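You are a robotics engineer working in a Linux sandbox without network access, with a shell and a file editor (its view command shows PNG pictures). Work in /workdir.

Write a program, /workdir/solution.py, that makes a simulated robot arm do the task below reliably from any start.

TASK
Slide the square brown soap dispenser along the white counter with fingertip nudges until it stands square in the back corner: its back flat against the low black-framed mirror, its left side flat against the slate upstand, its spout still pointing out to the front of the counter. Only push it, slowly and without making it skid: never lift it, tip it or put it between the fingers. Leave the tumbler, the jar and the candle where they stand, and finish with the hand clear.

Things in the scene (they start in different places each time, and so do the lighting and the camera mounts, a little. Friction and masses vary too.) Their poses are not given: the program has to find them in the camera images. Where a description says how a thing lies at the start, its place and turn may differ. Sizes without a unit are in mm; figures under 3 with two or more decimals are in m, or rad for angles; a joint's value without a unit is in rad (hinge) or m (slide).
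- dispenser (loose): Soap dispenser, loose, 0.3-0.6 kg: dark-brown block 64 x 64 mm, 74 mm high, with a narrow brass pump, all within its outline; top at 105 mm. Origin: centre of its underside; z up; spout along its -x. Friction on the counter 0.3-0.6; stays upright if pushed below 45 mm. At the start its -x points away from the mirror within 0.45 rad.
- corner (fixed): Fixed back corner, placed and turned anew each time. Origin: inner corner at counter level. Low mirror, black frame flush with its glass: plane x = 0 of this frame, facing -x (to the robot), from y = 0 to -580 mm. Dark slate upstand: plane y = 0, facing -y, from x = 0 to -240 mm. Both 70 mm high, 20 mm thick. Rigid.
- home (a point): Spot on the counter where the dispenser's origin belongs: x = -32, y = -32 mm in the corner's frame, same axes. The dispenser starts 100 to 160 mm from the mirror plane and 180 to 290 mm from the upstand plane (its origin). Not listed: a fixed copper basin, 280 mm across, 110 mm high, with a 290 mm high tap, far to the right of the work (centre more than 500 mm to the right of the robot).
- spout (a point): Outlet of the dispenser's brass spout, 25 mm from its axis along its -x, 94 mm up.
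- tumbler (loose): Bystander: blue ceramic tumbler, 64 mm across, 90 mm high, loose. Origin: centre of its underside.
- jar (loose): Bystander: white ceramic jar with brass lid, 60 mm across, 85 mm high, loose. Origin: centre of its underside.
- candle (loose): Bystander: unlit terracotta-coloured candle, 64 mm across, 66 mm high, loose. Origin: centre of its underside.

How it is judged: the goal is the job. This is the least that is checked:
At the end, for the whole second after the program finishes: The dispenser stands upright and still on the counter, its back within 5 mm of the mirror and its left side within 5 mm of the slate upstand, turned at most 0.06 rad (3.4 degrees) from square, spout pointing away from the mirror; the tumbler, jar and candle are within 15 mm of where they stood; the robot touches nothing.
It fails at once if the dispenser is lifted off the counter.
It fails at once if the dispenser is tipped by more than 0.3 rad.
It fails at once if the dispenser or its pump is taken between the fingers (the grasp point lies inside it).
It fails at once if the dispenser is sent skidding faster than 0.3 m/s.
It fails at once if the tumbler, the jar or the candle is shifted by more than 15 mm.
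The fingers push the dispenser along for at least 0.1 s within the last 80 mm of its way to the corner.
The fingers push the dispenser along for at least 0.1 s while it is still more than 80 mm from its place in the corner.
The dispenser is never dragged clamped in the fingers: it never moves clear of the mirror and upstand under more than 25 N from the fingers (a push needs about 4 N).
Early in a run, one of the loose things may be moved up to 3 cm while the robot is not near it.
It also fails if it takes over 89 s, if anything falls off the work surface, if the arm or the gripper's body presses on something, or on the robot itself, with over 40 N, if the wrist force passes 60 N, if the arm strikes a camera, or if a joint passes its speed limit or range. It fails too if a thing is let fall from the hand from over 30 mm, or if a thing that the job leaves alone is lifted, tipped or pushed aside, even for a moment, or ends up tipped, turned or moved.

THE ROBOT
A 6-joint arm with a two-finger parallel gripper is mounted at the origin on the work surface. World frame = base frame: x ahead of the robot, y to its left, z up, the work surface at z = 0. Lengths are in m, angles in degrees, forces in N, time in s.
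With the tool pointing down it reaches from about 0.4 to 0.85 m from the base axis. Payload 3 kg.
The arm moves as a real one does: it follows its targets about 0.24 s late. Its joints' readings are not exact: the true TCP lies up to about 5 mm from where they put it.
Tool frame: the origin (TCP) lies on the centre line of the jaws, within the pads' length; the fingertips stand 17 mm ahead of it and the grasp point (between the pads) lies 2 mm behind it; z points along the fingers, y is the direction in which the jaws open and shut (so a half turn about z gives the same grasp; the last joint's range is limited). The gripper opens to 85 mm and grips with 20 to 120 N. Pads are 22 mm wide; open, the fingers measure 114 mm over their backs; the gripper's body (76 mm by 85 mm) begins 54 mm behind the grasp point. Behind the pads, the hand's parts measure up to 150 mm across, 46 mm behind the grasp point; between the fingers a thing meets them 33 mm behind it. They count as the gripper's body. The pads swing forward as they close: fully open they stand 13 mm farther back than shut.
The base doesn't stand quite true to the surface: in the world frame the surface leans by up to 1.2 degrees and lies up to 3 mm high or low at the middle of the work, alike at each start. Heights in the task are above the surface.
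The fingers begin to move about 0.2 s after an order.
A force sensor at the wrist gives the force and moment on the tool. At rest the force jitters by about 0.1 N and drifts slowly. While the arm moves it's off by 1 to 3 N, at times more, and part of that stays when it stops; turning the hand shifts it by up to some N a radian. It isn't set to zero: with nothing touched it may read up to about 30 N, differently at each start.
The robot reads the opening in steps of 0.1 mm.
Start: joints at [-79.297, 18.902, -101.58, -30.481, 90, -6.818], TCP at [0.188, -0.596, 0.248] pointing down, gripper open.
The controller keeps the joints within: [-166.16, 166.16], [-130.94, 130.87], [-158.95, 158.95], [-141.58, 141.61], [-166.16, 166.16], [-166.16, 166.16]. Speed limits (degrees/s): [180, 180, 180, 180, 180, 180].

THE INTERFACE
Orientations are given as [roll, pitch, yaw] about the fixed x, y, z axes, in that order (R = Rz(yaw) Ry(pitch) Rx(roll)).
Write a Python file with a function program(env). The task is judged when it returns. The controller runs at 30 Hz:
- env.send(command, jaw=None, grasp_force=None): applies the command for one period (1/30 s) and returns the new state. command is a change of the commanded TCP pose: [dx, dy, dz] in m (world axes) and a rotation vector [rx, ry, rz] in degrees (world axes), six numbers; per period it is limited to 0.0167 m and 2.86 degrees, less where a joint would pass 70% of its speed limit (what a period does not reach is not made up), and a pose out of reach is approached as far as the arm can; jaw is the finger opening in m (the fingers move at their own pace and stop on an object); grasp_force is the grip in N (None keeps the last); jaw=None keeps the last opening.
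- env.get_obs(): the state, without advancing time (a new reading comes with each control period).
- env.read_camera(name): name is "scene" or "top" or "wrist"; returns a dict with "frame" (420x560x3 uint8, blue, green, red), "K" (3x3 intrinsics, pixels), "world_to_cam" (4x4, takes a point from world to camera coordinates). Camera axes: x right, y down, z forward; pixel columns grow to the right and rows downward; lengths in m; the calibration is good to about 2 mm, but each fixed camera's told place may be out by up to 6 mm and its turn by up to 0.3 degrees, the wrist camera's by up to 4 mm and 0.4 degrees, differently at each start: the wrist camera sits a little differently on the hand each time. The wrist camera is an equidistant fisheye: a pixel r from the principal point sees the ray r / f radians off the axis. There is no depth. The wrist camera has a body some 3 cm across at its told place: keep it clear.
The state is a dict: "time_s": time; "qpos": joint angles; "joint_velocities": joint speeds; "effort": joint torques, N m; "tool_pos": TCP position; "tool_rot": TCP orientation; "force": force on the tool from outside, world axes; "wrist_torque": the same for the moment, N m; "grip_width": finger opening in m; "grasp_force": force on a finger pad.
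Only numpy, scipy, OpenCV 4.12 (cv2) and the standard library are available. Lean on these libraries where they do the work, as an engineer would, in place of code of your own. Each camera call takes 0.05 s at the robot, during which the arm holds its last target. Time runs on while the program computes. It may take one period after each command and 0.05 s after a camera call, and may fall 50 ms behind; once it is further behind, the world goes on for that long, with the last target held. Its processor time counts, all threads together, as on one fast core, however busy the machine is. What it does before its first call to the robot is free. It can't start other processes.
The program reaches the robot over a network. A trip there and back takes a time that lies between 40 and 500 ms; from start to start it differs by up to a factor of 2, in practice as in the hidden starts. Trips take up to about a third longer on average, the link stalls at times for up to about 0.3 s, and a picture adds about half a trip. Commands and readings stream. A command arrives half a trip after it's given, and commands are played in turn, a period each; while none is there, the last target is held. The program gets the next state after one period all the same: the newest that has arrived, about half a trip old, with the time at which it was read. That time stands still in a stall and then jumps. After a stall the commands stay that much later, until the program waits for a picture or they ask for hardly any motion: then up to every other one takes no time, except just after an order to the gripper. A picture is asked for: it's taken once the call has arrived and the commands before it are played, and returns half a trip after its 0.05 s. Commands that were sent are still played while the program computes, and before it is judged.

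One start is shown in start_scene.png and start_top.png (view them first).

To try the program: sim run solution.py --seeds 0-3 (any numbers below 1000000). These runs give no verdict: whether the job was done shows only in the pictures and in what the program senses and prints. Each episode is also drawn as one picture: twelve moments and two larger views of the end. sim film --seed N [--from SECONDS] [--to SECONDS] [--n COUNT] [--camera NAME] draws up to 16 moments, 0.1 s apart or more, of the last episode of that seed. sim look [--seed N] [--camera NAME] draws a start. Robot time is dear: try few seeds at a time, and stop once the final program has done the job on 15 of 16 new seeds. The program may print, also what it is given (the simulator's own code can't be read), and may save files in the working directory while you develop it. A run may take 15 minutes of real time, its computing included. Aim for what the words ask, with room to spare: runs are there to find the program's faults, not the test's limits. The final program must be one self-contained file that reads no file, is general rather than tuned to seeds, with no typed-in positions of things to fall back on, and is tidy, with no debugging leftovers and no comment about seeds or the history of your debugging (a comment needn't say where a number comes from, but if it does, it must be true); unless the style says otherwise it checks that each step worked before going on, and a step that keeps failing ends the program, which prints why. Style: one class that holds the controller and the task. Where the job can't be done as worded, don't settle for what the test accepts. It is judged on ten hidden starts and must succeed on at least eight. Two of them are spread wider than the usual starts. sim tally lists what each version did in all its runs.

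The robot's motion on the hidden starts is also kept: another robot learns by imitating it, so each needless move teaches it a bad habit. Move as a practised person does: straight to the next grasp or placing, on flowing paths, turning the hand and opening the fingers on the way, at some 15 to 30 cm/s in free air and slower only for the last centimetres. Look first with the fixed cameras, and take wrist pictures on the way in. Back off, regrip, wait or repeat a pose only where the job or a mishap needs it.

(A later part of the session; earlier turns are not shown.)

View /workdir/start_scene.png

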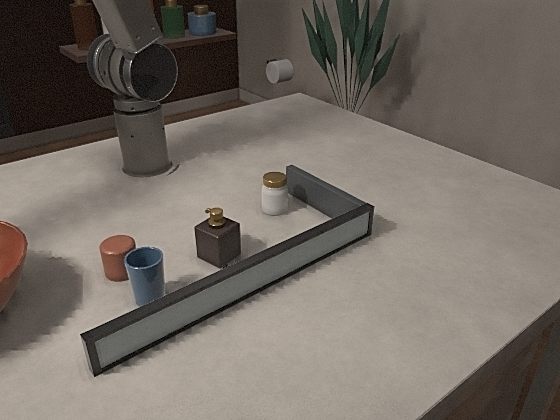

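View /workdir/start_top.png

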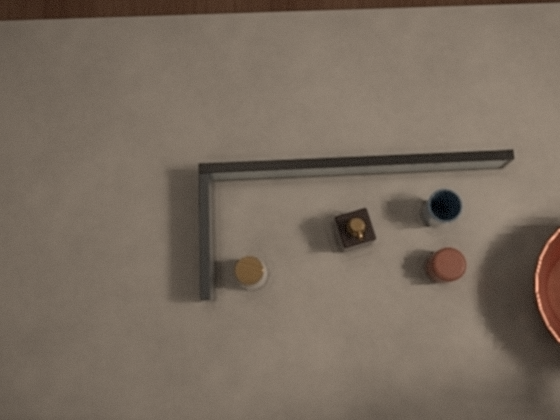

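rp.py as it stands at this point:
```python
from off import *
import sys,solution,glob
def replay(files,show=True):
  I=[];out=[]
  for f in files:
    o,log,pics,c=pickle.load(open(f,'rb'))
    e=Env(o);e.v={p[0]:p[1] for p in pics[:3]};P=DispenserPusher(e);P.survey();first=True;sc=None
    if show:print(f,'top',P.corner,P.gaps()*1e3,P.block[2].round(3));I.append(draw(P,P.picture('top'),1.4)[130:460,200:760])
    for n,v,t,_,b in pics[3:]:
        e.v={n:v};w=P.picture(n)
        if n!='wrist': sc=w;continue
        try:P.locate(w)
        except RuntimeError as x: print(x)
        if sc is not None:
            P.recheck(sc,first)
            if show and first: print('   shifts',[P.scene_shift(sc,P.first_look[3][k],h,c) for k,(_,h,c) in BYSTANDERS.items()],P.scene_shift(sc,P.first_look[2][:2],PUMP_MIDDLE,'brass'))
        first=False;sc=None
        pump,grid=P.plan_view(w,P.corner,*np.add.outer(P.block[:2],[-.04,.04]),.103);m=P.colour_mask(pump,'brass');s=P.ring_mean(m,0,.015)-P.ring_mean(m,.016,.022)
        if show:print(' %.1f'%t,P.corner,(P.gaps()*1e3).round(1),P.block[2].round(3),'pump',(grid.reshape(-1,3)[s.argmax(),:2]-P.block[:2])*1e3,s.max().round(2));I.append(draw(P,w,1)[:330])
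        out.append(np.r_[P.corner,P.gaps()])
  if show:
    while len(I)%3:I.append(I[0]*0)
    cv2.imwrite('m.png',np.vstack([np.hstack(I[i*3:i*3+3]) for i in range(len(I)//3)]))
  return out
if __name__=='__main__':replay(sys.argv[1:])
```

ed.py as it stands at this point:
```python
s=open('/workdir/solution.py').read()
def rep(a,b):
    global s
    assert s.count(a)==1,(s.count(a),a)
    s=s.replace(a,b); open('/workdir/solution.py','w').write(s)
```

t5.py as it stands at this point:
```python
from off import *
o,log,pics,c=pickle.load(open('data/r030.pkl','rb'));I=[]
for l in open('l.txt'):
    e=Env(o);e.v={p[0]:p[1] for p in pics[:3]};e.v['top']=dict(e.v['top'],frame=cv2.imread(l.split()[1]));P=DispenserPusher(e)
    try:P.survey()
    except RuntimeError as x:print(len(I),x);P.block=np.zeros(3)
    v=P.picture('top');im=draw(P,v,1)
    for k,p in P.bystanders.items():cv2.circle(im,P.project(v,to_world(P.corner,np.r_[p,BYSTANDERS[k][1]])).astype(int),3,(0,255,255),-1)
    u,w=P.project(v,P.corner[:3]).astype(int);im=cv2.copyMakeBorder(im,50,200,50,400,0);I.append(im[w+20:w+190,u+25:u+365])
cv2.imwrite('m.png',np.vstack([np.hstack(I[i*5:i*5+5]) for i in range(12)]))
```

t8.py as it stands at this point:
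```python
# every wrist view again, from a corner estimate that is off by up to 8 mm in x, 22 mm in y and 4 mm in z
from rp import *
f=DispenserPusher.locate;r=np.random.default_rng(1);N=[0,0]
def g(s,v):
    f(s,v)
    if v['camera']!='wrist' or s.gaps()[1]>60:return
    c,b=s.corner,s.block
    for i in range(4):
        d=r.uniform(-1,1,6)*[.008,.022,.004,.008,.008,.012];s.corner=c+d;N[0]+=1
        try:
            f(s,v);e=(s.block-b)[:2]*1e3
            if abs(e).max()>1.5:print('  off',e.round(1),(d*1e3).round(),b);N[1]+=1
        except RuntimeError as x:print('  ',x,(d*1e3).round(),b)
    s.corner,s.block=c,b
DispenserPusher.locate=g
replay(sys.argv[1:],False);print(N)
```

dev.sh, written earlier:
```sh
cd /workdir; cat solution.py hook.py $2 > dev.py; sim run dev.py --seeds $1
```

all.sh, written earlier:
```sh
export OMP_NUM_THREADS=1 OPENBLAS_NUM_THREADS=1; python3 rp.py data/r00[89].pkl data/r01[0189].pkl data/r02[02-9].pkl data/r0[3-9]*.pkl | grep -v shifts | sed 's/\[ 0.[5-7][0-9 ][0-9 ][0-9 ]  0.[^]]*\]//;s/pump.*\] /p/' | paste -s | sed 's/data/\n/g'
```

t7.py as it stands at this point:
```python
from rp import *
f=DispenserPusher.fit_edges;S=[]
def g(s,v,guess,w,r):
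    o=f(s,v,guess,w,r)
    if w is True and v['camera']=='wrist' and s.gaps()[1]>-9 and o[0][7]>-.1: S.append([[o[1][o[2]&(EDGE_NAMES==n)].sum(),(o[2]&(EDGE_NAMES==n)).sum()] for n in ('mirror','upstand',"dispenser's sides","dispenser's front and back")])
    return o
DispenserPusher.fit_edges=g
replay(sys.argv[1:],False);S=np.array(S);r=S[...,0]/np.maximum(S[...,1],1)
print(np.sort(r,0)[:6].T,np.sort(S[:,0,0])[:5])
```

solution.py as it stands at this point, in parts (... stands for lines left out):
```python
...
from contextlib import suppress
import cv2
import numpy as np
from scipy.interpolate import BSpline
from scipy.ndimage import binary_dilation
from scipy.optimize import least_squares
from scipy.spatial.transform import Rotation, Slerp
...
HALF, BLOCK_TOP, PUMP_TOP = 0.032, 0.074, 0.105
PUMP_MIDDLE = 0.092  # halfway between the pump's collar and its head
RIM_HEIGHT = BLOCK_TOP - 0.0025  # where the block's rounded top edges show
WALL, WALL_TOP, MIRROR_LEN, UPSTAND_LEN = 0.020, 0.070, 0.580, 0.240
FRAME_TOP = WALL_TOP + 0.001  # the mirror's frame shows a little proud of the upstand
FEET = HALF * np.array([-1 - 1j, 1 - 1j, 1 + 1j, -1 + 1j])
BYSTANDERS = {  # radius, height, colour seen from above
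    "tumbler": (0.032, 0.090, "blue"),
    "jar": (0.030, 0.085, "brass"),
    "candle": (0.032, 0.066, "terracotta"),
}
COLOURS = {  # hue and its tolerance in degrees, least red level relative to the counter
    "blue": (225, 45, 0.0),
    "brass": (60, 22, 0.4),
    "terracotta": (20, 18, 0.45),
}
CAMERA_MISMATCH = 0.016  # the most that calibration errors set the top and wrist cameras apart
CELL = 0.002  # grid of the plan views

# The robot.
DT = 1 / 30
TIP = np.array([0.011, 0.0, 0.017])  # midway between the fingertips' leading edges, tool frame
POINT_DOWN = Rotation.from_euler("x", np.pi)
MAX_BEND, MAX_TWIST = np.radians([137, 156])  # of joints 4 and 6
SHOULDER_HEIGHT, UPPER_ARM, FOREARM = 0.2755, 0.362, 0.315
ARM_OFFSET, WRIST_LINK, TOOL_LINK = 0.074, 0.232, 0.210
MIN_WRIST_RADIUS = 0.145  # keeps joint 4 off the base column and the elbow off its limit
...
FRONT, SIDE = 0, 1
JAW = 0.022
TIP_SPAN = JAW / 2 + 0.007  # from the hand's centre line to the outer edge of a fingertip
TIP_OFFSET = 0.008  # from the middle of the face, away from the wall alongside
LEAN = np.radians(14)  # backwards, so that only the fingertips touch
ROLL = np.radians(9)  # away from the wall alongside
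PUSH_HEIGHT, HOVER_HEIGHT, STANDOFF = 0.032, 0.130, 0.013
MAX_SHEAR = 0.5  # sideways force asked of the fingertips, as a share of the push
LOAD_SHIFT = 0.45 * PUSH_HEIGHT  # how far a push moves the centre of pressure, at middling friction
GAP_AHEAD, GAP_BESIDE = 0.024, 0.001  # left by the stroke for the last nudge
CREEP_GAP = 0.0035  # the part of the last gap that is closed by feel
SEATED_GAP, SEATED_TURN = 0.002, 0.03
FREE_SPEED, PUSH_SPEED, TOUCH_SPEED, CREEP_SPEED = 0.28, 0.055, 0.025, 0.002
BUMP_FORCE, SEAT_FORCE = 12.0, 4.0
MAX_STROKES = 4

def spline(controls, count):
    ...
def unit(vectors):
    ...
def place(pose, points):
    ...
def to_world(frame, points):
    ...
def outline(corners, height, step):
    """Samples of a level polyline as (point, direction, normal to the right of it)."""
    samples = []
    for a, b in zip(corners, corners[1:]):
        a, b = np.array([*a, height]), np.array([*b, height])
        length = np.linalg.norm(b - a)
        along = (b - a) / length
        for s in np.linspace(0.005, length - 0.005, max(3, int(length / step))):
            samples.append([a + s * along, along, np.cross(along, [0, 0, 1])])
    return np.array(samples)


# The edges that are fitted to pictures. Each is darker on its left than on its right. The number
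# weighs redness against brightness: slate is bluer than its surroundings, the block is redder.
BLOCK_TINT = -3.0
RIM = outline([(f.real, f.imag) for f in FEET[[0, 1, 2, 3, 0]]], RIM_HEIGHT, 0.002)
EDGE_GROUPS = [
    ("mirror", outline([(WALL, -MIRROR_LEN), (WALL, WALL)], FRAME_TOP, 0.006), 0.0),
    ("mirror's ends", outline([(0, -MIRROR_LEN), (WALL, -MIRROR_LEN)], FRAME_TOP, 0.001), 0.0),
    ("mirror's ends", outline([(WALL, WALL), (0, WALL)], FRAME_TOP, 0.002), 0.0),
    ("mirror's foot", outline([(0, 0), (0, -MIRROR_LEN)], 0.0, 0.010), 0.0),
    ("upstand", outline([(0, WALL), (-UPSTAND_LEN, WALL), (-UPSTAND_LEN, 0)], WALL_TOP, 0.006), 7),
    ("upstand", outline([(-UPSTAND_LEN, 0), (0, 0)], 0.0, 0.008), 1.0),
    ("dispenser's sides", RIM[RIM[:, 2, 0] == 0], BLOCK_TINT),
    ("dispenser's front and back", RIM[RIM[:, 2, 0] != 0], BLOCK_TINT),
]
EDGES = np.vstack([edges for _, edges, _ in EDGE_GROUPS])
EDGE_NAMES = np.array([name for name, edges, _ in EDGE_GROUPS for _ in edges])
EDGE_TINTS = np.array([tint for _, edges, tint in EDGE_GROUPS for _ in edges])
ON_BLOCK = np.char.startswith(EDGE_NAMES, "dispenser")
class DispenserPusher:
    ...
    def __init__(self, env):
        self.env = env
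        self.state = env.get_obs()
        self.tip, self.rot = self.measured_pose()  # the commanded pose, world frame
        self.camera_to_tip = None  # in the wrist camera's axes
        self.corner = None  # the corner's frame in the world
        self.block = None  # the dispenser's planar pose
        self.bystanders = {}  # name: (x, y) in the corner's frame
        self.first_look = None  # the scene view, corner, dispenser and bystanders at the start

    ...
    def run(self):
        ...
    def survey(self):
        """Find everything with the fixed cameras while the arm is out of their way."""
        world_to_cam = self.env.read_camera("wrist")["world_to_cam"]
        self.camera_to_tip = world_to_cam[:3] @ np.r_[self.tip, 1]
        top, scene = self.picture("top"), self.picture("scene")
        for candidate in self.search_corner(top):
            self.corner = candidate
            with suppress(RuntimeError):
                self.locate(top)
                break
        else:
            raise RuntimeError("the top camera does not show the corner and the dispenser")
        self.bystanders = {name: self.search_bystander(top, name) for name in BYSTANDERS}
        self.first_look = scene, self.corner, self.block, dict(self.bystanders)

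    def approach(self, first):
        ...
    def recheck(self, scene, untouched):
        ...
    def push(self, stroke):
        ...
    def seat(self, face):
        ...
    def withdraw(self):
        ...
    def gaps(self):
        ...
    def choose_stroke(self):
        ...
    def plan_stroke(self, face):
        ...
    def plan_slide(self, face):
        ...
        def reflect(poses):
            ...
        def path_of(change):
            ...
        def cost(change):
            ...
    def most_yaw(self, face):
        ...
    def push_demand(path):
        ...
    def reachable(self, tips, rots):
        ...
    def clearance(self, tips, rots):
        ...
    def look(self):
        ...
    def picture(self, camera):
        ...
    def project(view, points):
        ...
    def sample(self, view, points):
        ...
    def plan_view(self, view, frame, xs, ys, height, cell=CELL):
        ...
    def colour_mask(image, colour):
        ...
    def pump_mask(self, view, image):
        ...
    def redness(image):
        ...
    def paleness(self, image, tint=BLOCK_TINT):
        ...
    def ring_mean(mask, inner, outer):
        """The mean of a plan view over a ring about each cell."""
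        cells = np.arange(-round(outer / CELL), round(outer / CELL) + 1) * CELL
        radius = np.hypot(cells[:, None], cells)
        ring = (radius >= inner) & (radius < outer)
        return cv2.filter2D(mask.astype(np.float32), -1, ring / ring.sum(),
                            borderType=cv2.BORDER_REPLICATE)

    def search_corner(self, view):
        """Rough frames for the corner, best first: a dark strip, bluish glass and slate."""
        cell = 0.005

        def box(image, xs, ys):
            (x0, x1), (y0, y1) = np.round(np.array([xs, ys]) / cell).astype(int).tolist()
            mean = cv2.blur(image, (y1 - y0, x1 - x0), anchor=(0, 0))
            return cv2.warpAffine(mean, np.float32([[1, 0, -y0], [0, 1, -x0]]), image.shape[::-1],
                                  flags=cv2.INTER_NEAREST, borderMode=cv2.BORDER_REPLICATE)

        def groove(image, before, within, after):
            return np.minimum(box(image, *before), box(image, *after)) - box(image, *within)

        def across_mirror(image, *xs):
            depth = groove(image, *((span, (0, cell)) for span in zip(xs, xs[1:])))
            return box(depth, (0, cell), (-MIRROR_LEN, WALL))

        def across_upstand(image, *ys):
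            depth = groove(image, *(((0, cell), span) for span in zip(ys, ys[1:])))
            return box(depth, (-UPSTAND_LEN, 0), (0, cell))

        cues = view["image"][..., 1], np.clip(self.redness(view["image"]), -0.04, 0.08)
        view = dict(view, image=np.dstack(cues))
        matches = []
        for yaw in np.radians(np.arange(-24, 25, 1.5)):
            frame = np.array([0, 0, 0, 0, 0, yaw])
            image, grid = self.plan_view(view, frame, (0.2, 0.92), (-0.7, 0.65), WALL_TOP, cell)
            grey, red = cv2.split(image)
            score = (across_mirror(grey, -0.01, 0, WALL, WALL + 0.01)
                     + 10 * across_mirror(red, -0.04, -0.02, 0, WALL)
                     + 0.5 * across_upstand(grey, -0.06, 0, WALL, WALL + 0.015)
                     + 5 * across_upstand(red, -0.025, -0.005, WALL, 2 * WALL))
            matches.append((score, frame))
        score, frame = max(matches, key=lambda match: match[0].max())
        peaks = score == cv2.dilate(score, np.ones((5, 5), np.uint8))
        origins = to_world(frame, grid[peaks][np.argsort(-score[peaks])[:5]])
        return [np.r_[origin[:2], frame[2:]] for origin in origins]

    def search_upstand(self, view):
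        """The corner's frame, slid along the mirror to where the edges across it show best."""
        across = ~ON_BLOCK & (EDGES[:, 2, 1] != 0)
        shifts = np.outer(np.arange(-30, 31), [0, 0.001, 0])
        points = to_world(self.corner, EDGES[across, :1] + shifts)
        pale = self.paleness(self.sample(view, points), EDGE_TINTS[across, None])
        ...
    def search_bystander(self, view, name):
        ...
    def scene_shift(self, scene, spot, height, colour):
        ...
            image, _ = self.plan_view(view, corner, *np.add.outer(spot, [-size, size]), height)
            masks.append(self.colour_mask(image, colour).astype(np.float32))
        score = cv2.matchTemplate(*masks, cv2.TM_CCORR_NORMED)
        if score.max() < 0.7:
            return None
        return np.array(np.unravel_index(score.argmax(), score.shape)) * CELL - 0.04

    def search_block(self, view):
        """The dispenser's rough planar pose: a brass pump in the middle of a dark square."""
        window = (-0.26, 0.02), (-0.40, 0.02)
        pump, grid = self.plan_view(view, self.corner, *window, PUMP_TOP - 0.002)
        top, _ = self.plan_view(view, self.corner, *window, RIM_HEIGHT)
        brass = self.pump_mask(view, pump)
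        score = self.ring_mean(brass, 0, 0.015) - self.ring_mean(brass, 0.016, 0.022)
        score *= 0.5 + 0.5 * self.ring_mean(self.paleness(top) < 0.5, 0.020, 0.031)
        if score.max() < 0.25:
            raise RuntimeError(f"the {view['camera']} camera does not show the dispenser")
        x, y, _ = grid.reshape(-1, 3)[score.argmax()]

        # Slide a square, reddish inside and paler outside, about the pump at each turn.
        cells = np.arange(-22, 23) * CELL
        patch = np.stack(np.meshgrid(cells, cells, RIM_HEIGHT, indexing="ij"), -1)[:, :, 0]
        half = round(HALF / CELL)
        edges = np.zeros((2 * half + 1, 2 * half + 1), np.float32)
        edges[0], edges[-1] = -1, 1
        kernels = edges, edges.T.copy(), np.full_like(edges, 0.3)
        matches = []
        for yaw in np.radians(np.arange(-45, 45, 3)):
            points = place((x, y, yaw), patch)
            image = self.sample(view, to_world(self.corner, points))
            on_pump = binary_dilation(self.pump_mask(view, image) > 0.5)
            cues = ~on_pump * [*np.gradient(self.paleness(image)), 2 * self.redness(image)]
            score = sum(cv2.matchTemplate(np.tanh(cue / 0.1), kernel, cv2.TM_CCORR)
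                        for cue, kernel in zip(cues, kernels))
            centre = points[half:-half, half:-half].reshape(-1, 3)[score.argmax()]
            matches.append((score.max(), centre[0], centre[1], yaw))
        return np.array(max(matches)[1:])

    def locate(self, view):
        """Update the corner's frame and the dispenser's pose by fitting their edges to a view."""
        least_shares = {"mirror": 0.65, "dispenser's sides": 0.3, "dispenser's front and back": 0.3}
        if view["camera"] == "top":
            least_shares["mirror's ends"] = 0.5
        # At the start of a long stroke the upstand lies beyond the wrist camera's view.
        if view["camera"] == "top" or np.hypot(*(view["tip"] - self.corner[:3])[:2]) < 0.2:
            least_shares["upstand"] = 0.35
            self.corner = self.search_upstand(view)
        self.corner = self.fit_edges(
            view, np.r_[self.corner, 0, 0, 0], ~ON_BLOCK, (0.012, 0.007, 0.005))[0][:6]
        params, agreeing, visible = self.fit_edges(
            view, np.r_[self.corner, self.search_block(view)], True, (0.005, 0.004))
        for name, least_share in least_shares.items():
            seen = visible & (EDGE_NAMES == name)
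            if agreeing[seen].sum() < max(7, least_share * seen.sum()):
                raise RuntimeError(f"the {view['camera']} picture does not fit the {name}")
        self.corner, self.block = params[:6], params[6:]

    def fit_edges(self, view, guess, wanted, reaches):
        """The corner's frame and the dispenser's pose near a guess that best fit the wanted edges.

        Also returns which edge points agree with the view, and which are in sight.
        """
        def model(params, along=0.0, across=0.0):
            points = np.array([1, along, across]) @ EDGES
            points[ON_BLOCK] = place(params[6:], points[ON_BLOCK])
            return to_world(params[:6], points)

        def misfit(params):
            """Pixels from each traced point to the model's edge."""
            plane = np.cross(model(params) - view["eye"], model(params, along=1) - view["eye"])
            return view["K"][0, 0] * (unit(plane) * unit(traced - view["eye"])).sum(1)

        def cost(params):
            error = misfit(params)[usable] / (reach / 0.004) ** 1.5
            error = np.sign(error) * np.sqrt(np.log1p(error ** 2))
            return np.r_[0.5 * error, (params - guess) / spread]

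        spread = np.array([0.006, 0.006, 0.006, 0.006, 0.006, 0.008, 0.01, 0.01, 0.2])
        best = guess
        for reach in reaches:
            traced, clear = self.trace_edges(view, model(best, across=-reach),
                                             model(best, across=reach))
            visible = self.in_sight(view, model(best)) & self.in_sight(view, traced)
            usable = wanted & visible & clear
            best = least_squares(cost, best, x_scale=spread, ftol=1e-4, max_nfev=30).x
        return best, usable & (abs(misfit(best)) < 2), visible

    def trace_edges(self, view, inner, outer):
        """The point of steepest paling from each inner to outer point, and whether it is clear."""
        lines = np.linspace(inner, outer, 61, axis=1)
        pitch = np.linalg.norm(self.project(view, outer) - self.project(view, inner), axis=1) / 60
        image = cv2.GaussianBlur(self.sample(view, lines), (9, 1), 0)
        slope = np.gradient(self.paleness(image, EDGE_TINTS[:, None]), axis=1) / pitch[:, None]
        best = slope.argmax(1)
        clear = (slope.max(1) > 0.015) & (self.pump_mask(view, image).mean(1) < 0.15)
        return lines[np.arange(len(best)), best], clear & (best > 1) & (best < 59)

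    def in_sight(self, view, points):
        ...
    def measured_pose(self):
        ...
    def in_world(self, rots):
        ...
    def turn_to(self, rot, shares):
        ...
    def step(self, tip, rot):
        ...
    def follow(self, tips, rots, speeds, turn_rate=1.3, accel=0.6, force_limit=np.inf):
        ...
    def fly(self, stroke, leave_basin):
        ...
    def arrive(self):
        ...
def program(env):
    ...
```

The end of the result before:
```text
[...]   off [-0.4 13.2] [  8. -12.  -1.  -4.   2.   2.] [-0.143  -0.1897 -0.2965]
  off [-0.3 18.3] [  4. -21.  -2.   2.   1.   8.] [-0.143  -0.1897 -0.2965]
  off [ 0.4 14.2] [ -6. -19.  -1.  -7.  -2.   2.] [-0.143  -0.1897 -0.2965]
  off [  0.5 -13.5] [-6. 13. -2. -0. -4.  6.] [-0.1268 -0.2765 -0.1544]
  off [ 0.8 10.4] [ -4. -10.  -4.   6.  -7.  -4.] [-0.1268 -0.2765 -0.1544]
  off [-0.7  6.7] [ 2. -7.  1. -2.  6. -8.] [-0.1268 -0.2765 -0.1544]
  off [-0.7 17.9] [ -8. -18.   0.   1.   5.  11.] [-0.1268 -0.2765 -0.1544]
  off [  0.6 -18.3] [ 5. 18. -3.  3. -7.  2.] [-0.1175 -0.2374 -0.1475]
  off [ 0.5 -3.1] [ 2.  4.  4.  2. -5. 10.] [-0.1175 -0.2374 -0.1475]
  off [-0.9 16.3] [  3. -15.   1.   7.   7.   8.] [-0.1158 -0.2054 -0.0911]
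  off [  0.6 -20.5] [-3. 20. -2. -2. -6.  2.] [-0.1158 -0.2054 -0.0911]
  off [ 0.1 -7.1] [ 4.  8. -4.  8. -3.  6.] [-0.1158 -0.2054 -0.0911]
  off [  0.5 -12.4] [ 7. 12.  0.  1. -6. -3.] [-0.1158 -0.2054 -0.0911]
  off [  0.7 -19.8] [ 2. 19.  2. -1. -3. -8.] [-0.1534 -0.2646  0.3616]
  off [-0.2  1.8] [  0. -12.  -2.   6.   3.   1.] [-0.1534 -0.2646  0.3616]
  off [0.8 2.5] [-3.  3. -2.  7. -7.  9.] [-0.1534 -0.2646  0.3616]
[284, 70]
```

```bash
cd /workdir; python3 rp.py data/r029.pkl data/r026.pkl; python3 - <<'E'
import cv2,numpy as np
a=cv2.imread('m.png');b=cv2.imread(open('l.txt').readlines()[43].split()[1]);a[-330:,-560:]=b[40:370];cv2.imwrite('m.png',a)
E
```

View /workdir/m.png

```text
data/r029.pkl top [ 0.6935  0.2069 -0.0008 -0.0041  0.0078 -0.06  ] [ 69.8403 183.4995] 0.161
   shifts [array([0., 0.]), array([0., 0.]), array([0., 0.])] [0. 0.]
 5.7 [ 0.6888  0.1994 -0.0057 -0.0075  0.0076 -0.0563] [ 71.2 183.5] 0.146 pump [-4. -2.] 0.66
the wrist picture does not fit the upstand
 12.7 [ 0.6863  0.1962 -0.002  -0.0074  0.0064 -0.0501] [ 71.2 183.5] 0.146 pump [-40. -40.] 0.0
 19.0 [ 0.6892  0.1972 -0.0035 -0.0095  0.0076 -0.0626] [-0.7 -1.4] 0.001 pump [-12.  -4.] 0.39
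data/r026.pkl top [ 0.6721  0.1461  0.003   0.0004  0.0091 -0.0552] [ 84.0917 205.0116] -0.145
   shifts [array([0., 0.]), array([0., 0.]), array([0., 0.])] [0. 0.]
 4.8 [ 0.6731  0.1463 -0.003  -0.0033  0.0083 -0.0471] [ 85.5 205. ] -0.146 pump [0. 0.] 0.72
 11.7 [ 0.6762  0.1459 -0.0035 -0.0067  0.0118 -0.0624] [34.6  6.1] 0.011 pump [2. 0.] 0.7
 15.9 [ 0.6751  0.1445 -0.0032 -0.0086  0.0122 -0.0611] [26.8 -0.6] -0.0 pump [-4. -2.] 0.75
```

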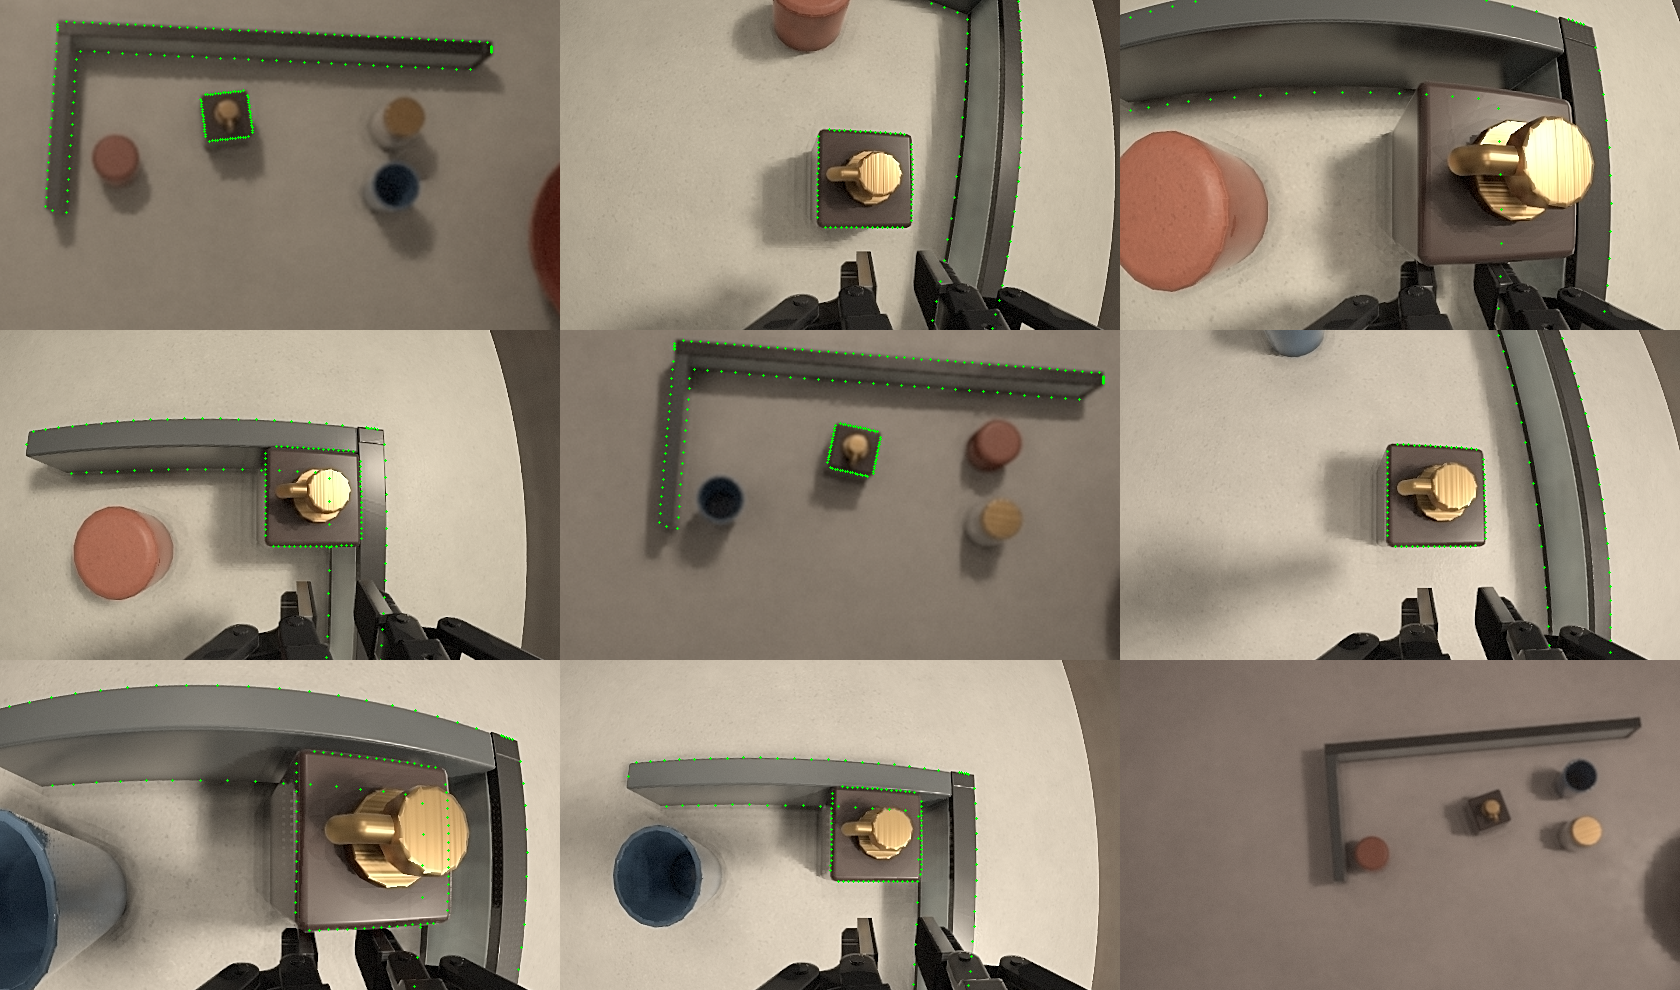

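```bash
cd /workdir; python3 - <<'E'
from ed import rep
rep("FRAME_TOP, 0.002)","FRAME_TOP, 0.001)")
rep("[(-UPSTAND_LEN, 0), (0, 0)], 0.0, 0.008","[(-UPSTAND_LEN, 0), (-2 * HALF, 0)], 0.0, 0.006")
rep('''ends"] = 0.5''','''ends"] = 0.4''')
rep("(60, 22, 0.4)","(75, 37, 0.4)")
rep("0.024, 0.001","0.021, 0.001")
E
python3 t5.py; sh all.sh | sed 's/top  \[[^]]*\]//'|cut -c1-150; echo;python3 t7.py data/r00[689].pkl data/r01[0189].pkl data/r02[02-9].pkl data/r03*.pkl; sed -i 's/>60/>.06/' t8.py; OMP_NUM_THREADS=1 python3 t8.py data/r00[89].pkl data/r01[0189].pkl data/r02[02-9].pkl data/r03*.pkl
cat > short.sh <<'E'
sh dev.sh $1 | grep -v -e drawn -e 'plan 1 True' -e ' top ' -e Stroke | sed 's/peaks.*limit)://; s/wrist \[[^]]*\]//'
E
sh short.sh 23,102,108,129,132,143
```

```text

/r008.pkl  -0.466	 5.0  [ 95.6 153.9] -0.457 p0.78	 10.9  [ 9.6 24.8] 0.006 p0.7	 16.1  [ 0.2 -1.3] 0.002 p0.8	
/r009.pkl  0.002	 5.0  [ 84.5 244.8] 0.011 p0.79	 12.3  [ 8.4 27.4] 0.002 p0.73	 17.3  [-0.5 -1.3] 0.003 p0.78	
/r010.pkl  -0.317	 5.6  [111.8 184.7] -0.327 p0.75	 12.6  [ 8.4 21.1] 0.004 p0.7	 18.4  [-0.8 -2. ] -0.002 p0.79	
/r011.pkl  0.036	 4.8  [ 94.9 255. ] 0.026 p0.79	 12.5  [ 9.3 13.7] 0.01 p0.68	 15.0  [ 8.6 12.4] 0.009 p0.78	 17.6  [ 8.8 12.6] 0.007 p0.86	 20.3  [ 
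/r018.pkl  -0.199	 5.0  [ 81.  205.8] -0.21 p0.82	 11.4  [10.4 25.2] 0.005 p0.53	 17.1  [-0.5 -1.1] -0.003 p0.79	
/r019.pkl  -0.008	 4.8  [ 76.5 196.8] -0.034 p0.78	 11.2  [11.  22.8] 0.007 p0.7	 16.7  [ 0.8 -1.1] -0.006 p0.84	
/r020.pkl  -0.247	 5.8  [126.1 147.5] -0.249 p0.78	 12.6  [ 9.1 19.6] -0.016 p0.73	 19.9  [ 3.8 -1.3] -0.005 p0.79	 22.4  [ 3.6 -1.4] -0.008 p0.86	 25
/r022.pkl  -0.384	 5.0  [126.6 209.1] -0.398 p0.74	 12.0  [ 7.4 26. ] 0.006 p0.7	 17.8  [-0.4 -1.6] 0.002 p0.82	
/r023.pkl  -0.221	 5.6  [122.7 201.7] -0.225 p0.73	 12.9  [ 9.6 25.2] 0.004 p0.68	 19.5  [ 0.7 -1.2] 0.006 p0.83	
/r024.pkl  0.306	 5.1  [ 88.3 243.9] 0.301 p0.76	 12.7  [ 5. 24.] 0.011 p0.68	 18.4  [ 1. -1.] 0.001 p0.82	
/r025.pkl  -0.247	 5.8  [126.1 147.5] -0.249 p0.79	 12.6  [ 6.  19.9] -0.008 p0.7	 19.7  [ 0.4 -1.7] -0.001 p0.81	
/r026.pkl  -0.147	 4.8  [ 85.6 205.1] -0.147 p0.77	 11.7  [34.6  6.1] 0.011 p0.68	 15.9  [26.8 -0.6] -0.0 p0.75	
/r027.pkl  -0.213	 4.9  [ 86.5 207.2] -0.22 p0.77	 11.5  [ 5.8 25.3] 0.009 p0.71	 17.2  [ 0.6 -0.2] 0.008 p0.82	
/r028.pkl  -0.403	 4.7  [124.9 196.3] -0.413 p0.79	 11.6  [ 4.8 25.7] 0.002 p0.69	 17.8  [-1.  -1.5] -0.002 p0.82	
/r029.pkl  0.163	 5.7  [ 71.2 183.5] 0.145 p0.77	the wrist picture does not fit the upstand	 12.7  [ 71.2 183.5] 0.145 p0.0	 19.0  [-0.8 -1.4] -0.0 p0
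/r030.pkl  -0.076	 4.7  [ 84. 167.] -0.092 p0.75	 11.0  [ 4.9 20.7] 0.004 p0.73	
/r031.pkl  0.368	 5.1  [121.6 231.1] 0.365 p0.74	 14.4  [22.2 -1. ] 0.003 p0.66	
/r032.pkl  -0.292	 5.2  [111.  153.2] -0.297 p0.8	 11.6  [ 7.6 24.2] 0.003 p0.72	 16.9  [-0.2 -0.7] -0.002 p0.8	
/r033.pkl  -0.143	 4.7  [ 94.8 238.5] -0.154 p0.76	 11.9  [ 6.5 26.4] 0.005 p0.72	 18.3  [ 0.9 -1.2] 0.001 p0.83	
/r034.pkl  -0.146	 5.0  [ 85.5 205.3] -0.147 p0.78	 12.0  [4.8 8.9] 0.003 p0.67	
/r035.pkl  -0.078	 5.1  [ 83.7 167.3] -0.091 p0.76	 11.3  [ 5.5 20.8] 0.004 p0.73	 17.4  [-0.6 -1.7] -0.0 p0.79	
/r036.pkl  0.368	 5.3  [121.3 230.8] 0.361 p0.78	 13.7  [ 7.2 25.5] 0.01 p0.68	 20.1  [-0.8 -1.1] -0.001 p0.78

the wrist picture does not fit the upstand
[[0.8421 0.9048 0.9048 0.9048 0.9048 0.9048]
 [0.2564 0.5714 0.6429 0.6528 0.6562 0.6579]
 [0.7031 0.75   0.7969 0.8594 0.875  0.875 ]
 [0.4688 0.5    0.5    0.5    0.5156 0.5156]] [16 16 17 17 18]
the wrist picture does not fit the upstand
[196, 0]
seed 23: ran (19.79 s, 0.65 s of it while the program computed)
   {'wrist_N': 10.36, 'joint_speed': 0.26}
  printed:
    5.1  gaps [ 85.5 205.5] -0.151 tip [-133.4 -280.8  135.6]
    12.0  gaps [ 4.5 23.6] 0.003 tip [-42.8 -86.3  32.9]
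       stop t 15.9: cmd-home [2.  1.3] meas-home [ 2.1 -0.2]
    18.4  gaps [-0.4 -0.7] 0.003 tip [-36.2 -74.6 128.2]
    Done: the dispenser stands square in the corner.
    /workdir/data/r037.pkl
    qmin [ -79.   -1. -135.  -97.   90. -108.]
seed 102: ran (19.77 s, 0.72 s of it while the program computed)
   {'wrist_N': 10.73, 'joint_speed': 0.3}
  printed:
    4.9  gaps [ 69.3 233.8] -0.148 tip [-110.6 -305.   140.8]
    12.1  gaps [ 6.3 20.6] 0.007 tip [-42.3 -87.4  32.1]
       stop t 16.0: cmd-home [2.  1.4] meas-home [ 2. -0.]
    18.3  gaps [-0.2 -0.6] 0.003 tip [-34.9 -78.9 128.6]
    Done: the dispenser stands square in the corner.
    /workdir/data/r039.pkl
    qmin [ -79.   -6. -146. -107.   90. -115.]
seed 108: ran (19.62 s, 0.62 s of it while the program computed)
   {'wrist_N': 9.19, 'joint_speed': 0.28}
  printed:
    5.2  gaps [101.8 190.2] 0.041 tip [-139.3 -266.4  134.3]
    12.1  gaps [ 3.6 24.7] -0.002 tip [-42.6 -86.6  32.8]
       stop t 15.8: cmd-home [2.  0.8] meas-home [ 2.1 -0.6]
    18.2  gaps [-0.4 -1.1] 0.002 tip [-35.9 -74.  127.4]
    Done: the dispenser stands square in the corner.
    /workdir/data/r038.pkl
    qmin [ -79.   -6. -145. -118.   90. -116.]
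seed 129: ran (21.25 s, 0.73 s of it while the program computed)
   {'wrist_N': 8.4, 'joint_speed': 0.31}
  printed:
    5.7  gaps [ 73.3 232.6] 0.404 tip [ -94.5 -303.2  138.5]
    13.3  gaps [ 2.6 22.6] 0.004 tip [-43.  -85.8  32.7]
       stop t 17.4: cmd-home [2.  1.9] meas-home [ 2.8 -0.1]
    19.9  gaps [ 0.3 -0.7] 0.002 tip [-37.9 -75.  128.7]
    Done: the dispenser stands square in the corner.
    /workdir/data/r040.pkl
    qmin [ -79.    3. -130.  -92.   90. -153.]
seed 132: ran (21.37 s, 0.6 s of it while the program computed)
   {'wrist_N': 11.03, 'joint_speed': 0.3}
  printed:
    6.0  gaps [ 70.3 223.6] 0.411 tip [ -87.2 -301.5  132.1]
    13.6  gaps [ 2.2 21.4] 0.008 tip [-43.9 -85.6  32.3]
       stop t 17.4: cmd-home [2.  1.4] meas-home [ 2.3 -0.5]
    19.9  gaps [-0.3 -1.3] 0.004 tip [-38.1 -76.4 128. ]
    Done: the dispenser stands square in the corner.
    /workdir/data/r041.pkl
    qmin [ -79.    1. -134.  -98.   90. -148.]
seed 143: ran (20.43 s, 0.47 s of it while the program computed)
   {'wrist_N': 8.53, 'joint_speed': 0.3}
  printed:
    5.1  gaps [101.5 245.6] 0.244 tip [-129.  -319.7  140.6]
    12.9  gaps [ 4.6 21.5] 0.011 tip [-43.9 -85.9  31.6]
       stop t 16.8: cmd-home [2.  1.4] meas-home [ 1.9 -0.1]
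    19.0  gaps [-0.1 -0.4] -0.002 tip [-37.2 -76.5 129.5]
    Done: the dispenser stands square in the corner.
    /workdir/data/r042.pkl
    qmin [ -79.   -1. -140. -107.   90. -140.]
6 run
```

```bash
cd /workdir; cat > t9.py <<'E'
from rp import *
f=DispenserPusher.fit_edges;K=[]
def g(s,v,guess,*a):
    r=f(s,v,guess,*a);print('      ',guess,'->',r[0]);K.append((s,v,r));return r
DispenserPusher.fit_edges=g
replay(['data/r029.pkl'],False)
P,v,r=K[5];P.corner,P.block=r[0][:6],r[0][6:];im=draw(P,v,2.5)
m=lambda a:to_world(P.corner,np.array([1,0,a])@EDGES)
t,c=P.trace_edges(v,m(-.004),m(.004))
for p,k in zip(P.project(v,t)[~ON_BLOCK],c):cv2.circle(im,(p*2.5+.75).astype(int),2,(0,0,255) if k else (255,0,0),-1)
cv2.imwrite('m.png',im[:750])
E
python3 t9.py
```

View /workdir/m.png

```text
       [ 0.6918  0.2071  0.      0.      0.     -0.0524  0.      0.      0.    ] -> [ 0.6928  0.2069  0.0009 -0.0011  0.0033 -0.058   0.      0.      0.    ]
       [ 0.6928  0.2069  0.0009 -0.0011  0.0033 -0.058  -0.1023 -0.2147  0.1571] -> [ 0.6934  0.207  -0.0004 -0.0032  0.0073 -0.0597 -0.1019 -0.2155  0.1627]
       [ 0.6934  0.207  -0.0004 -0.0032  0.0073 -0.0597  0.      0.      0.    ] -> [ 0.6892  0.2072 -0.0053 -0.0046  0.0068 -0.0565  0.      0.      0.    ]
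       [ 0.6892  0.2072 -0.0053 -0.0046  0.0068 -0.0565 -0.104  -0.224   0.1571] -> [ 0.689   0.2074 -0.0054 -0.0062  0.0064 -0.0553 -0.1032 -0.2233  0.1454]
       [ 0.6885  0.1986 -0.0054 -0.0062  0.0064 -0.0553  0.      0.      0.    ] -> [ 0.677   0.1895  0.0069 -0.0077  0.003  -0.0421  0.      0.      0.    ]
       [ 0.677   0.1895  0.0069 -0.0077  0.003  -0.0421 -0.026  -0.048   0.    ] -> [ 0.6882  0.1978 -0.0047 -0.0077 -0.0033 -0.0265 -0.034  -0.053  -0.0352]
the wrist picture does not fit the upstand
       [ 0.6773  0.1955  0.0069 -0.0077  0.003  -0.0421  0.      0.      0.    ] -> [ 0.6824  0.1933  0.0096 -0.0086  0.0063 -0.0579  0.      0.      0.    ]
       [ 0.6824  0.1933  0.0096 -0.0086  0.0063 -0.0579 -0.028  -0.028   0.    ] -> [ 0.6891  0.1972 -0.0032 -0.01    0.0063 -0.0624 -0.0312 -0.0306 -0.0004]
```

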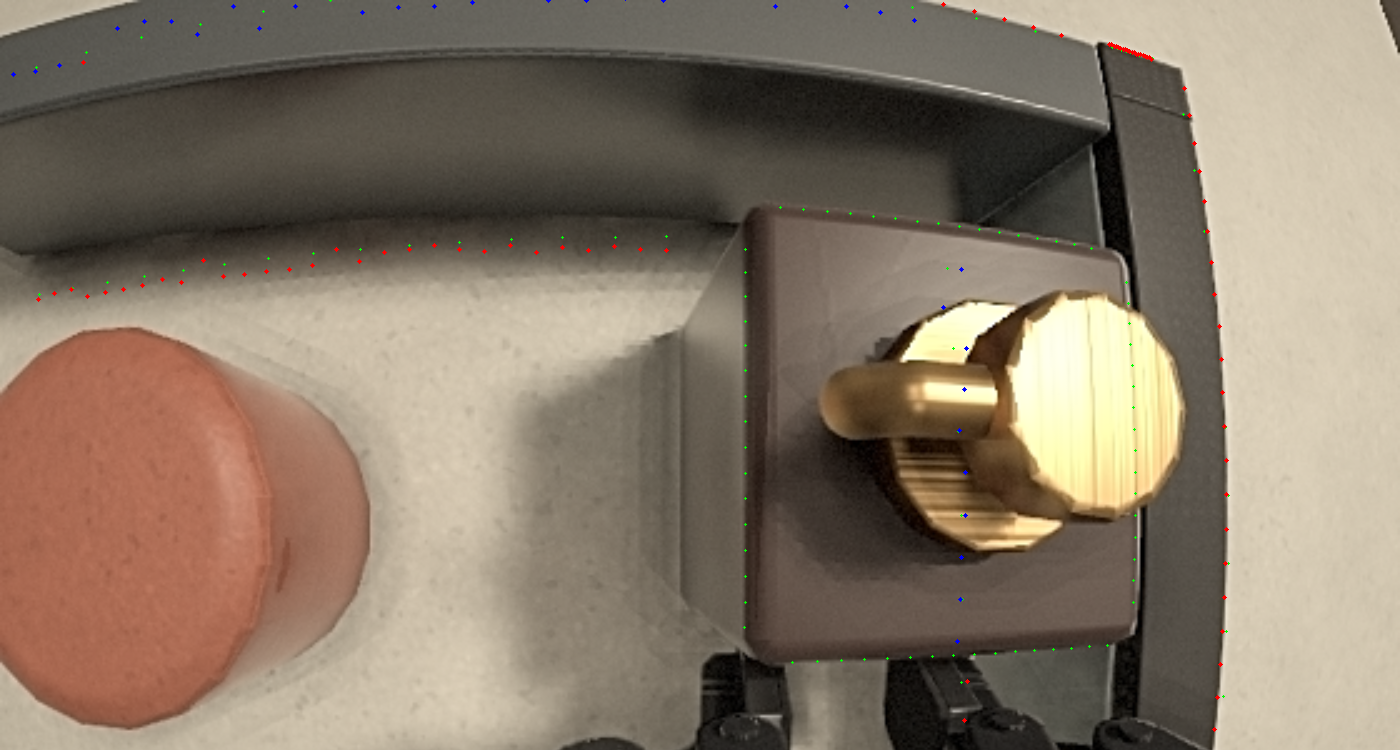

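```bash
cd /workdir; python3 - <<'E'
import ed
from ed import rep
def between(a,b): 
    s=ed.s; i=s.index(a); return s[i:s.index(b,i)]
rep(between("        # At the start of a long stroke","        for name, least_share"),'''        corner = self.corner
        # At the start of a long stroke the upstand lies beyond the wrist camera's view.
        if view["camera"] == "top" or np.hypot(*(view["tip"] - corner[:3])[:2]) < 0.2:
            least_shares["upstand"] = 0.25
            corner = self.search_upstand(view)
        corner = self.fit_edges(view, np.r_[corner, 0, 0, 0], walls_only=True)[0][:6]
        params, agreeing, visible = self.fit_edges(
            view, np.r_[corner, self.search_block(view, corner)], walls_only=False)
''')
rep("def fit_edges(self, view, guess, wanted, reaches)","def fit_edges(self, view, guess, walls_only)")
rep("that best fit the wanted edges.","that best fit a view's edges.")
rep('''        spread = np.array([0.006, 0.006, 0.006, 0.006, 0.006, 0.008, 0.01, 0.01, 0.2])
''','''        # Height and tilt are held nearly fixed until the dispenser's size adds a sure scale.
        level, reaches = (0.0015, (0.012, 0.007, 0.005)) if walls_only else (0.006, (0.005, 0.004))
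        spread = np.array([0.006, 0.006, level, level, level, 0.008, 0.01, 0.01, 0.2])
''')
rep("usable = wanted & visible & clear","usable = visible & clear & ~(ON_BLOCK & walls_only)")
rep("""        best = slope.argmax(1)
        clear = (slope.max(1) > 0.015) & (self""","""        best = slope.argmax(1)
        shading = np.where(pitch * 60 > 10, np.maximum(np.median(slope, axis=1), 0), 0)
        clear = (slope.max(1) > 0.015 + 2 * shading) & (self""")
b=between("    def search_block","    def locate");rep(b,b.replace("self.corner","corner").replace("(self, view)","(self, view, corner)"))
E
sed -i 's/def g(s,v,guess,w,r)/def g(s,v,guess,walls_only)/; s/o=f(s,v,guess,w,r)/o=f(s,v,guess,walls_only)/; s/w is True/not walls_only/' t7.py
export OMP_NUM_THREADS=1; F="data/r00[89].pkl data/r01[0189].pkl data/r02[02-9].pkl data/r0[34]*.pkl"
python3 t5.py & python3 t7.py $F & python3 t8.py $F & sh all.sh | sed 's/p0\.[0-9]*//g'|cut -c1-150 > o.txt; wait; cat o.txt
```

```text
[[0.8421 0.9048 0.9048 0.9048 0.9048 0.9048]
 [0.3514 0.3947 0.3947 0.4474 0.4474 0.5385]
 [0.5781 0.7031 0.75   0.8125 0.8594 0.875 ]
 [0.4844 0.4844 0.5    0.5156 0.5156 0.5312]] [15 16 17 17 18]
[248, 0]

/r008.pkl top  [ 94.2497 153.6852] -0.464	 5.0  [ 95.3 153.7] -0.457 	 10.9  [ 9.  24.4] 0.009 	 16.1  [ 0.2 -1.4] 0.004 	
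/r009.pkl top  [ 82.7821 244.7361] -0.001	 5.0  [ 84.  244.7] 0.009 	 12.3  [ 8.2 27.3] 0.007 	 17.3  [-0.6 -1.4] 0.004 	
/r010.pkl top  [110.4213 184.6014] -0.313	 5.6  [111.4 184.6] -0.328 	 12.6  [ 8. 21.] 0.007 	 18.4  [-0.8 -2. ] 0.0 	
/r011.pkl top  [ 93.7351 254.8766] 0.038	 4.8  [ 94.5 254.9] 0.024 	 12.5  [ 8.7 13.6] 0.013 	 15.0  [ 8.7 12.5] 0.009 	 17.6  [ 8.7 12.5] 0.007 	 20.
/r018.pkl top  [ 79.0291 205.7326] -0.2	 5.0  [ 80.6 205.7] -0.213 	 11.4  [10.2 24.9] 0.006 	 17.1  [-0.5 -1.1] -0.003 	
/r019.pkl top  [ 74.3366 196.9224] -0.008	 4.8  [ 76.1 194.9] -0.037 	 11.2  [10.4 22.4] 0.01 	 16.7  [ 0.6 -1.2] -0.004 	
/r020.pkl top  [124.8433 147.2177] -0.231	 5.8  [125.5 147.2] -0.253 	 12.6  [ 8.7 19.4] -0.014 	 19.9  [ 3.7 -1.4] -0.004 	 22.4  [ 3.6 -1.5] -0.008 
/r022.pkl top  [124.6625 209.2458] -0.388	 5.0  [125.9 209.2] -0.4 	 12.0  [ 7.  25.9] 0.009 	 17.8  [-0.4 -1.6] 0.003 	
/r023.pkl top  [120.4249 203.7145] -0.224	 5.6  [122.1 201.7] -0.228 	 12.9  [ 9.2 25. ] 0.007 	 19.5  [ 0.5 -1.2] 0.006 	
/r024.pkl top  [ 85.7601 243.7893] 0.306	 5.1  [ 87.9 243.8] 0.299 	 12.7  [ 4.6 23.8] 0.012 	 18.4  [ 0.8 -1.1] 0.002 	
/r025.pkl top  [124.8433 147.2177] -0.231	 5.8  [125.5 147.2] -0.252 	 12.6  [ 5.7 19.7] -0.006 	 19.7  [ 0.4 -1.7] 0.0 	
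/r026.pkl top  [ 84.0556 205.1266] -0.145	 4.8  [ 85.2 205.1] -0.146 	 11.7  [33.9  6.1] 0.014 	 15.9  [26.6 -0.6] -0.0 	
/r027.pkl top  [ 85.1043 207.1482] -0.213	 4.9  [ 86.  207.1] -0.221 	 11.5  [ 5.2 25. ] 0.013 	 17.2  [ 0.4 -0.4] 0.011 	
/r028.pkl top  [123.8015 196.2174] -0.412	 4.7  [124.4 196.2] -0.414 	 11.6  [ 4.6 25.7] 0.005 	 17.8  [-1.  -1.5] -0.0 	
/r029.pkl top  [ 69.8355 183.5405] 0.159	 5.7  [ 70.9 183.5] 0.144 	 12.7  [ 2.8 23.5] 0.004 	 19.0  [-0.7 -1.4] 0.0 	
/r030.pkl top  [ 81.9278 167.0562] -0.077	 4.7  [ 83.6 167.1] -0.094 	 11.0  [ 4.8 20.7] 0.006 	
/r031.pkl top  [119.3809 231.1242] 0.368	 5.1  [120.6 231.1] 0.362 	 14.4  [21.5 -1.1] 0.005 	
/r032.pkl top  [109.4326 153.2409] -0.294	 5.2  [110.4 153.2] -0.297 	 11.6  [ 7.  24.1] 0.006 	 16.9  [-0.4 -0.7] -0.0 	
/r033.pkl top  [ 93.3178 238.516 ] -0.144	 4.7  [ 94.4 238.5] -0.155 	 11.9  [ 6.1 26.2] 0.008 	 18.3  [ 0.7 -1.2] 0.002 	
/r034.pkl top  [ 83.8304 205.5159] -0.145	 5.0  [ 85.1 205.5] -0.148 	 12.0  [4.5 8.8] 0.005 	
/r035.pkl top  [ 81.8647 167.266 ] -0.077	 5.1  [ 83.2 167.3] -0.092 	 11.3  [ 5.1 20.7] 0.007 	 17.4  [-0.6 -1.7] 0.001 	
/r036.pkl top  [119.5114 230.9478] 0.361	 5.3  [120.6 230.9] 0.36 	 13.7  [ 6.8 25.3] 0.014 	 20.1  [-0.9 -1.2] 0.001 	
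/r037.pkl top  [ 83.8304 205.5159] -0.145	 5.0  [ 85.1 205.5] -0.152 	 11.9  [ 4.  23.5] 0.006 	 18.3  [-0.5 -0.8] 0.003 	
/r038.pkl top  [100.8869 188.7354] 0.045	 5.1  [101.1 188.7] 0.039 	 12.0  [ 3.  24.4] 0.001 	 18.1  [-0.6 -1.2] 0.003 	
/r039.pkl top  [ 67.9092 229.3365] -0.139	 4.8  [ 68.7 229.3] -0.149 	 12.0  [ 5.7 20.5] 0.012 	 18.3  [-0.4 -0.6] 0.005 	
/r040.pkl top  [ 71.9247 225.9809] 0.411	 5.6  [ 72.9 226. ] 0.402 	 13.2  [ 2.  22.4] 0.008 	 19.8  [-0.5 -1. ] 0.001 	
/r041.pkl top  [ 68.8599 224.7272] 0.421	 5.9  [ 70.  224.7] 0.409 	 13.5  [ 1.7 21.2] 0.011 	 19.8  [-0.6 -1.4] 0.004 	
/r042.pkl top  [100.0688 242.417 ] 0.242	 5.0  [101.  242.4] 0.244 	 12.8  [ 4.3 21.4] 0.013 	 19.0  [-0.3 -0.5] -0.001
```

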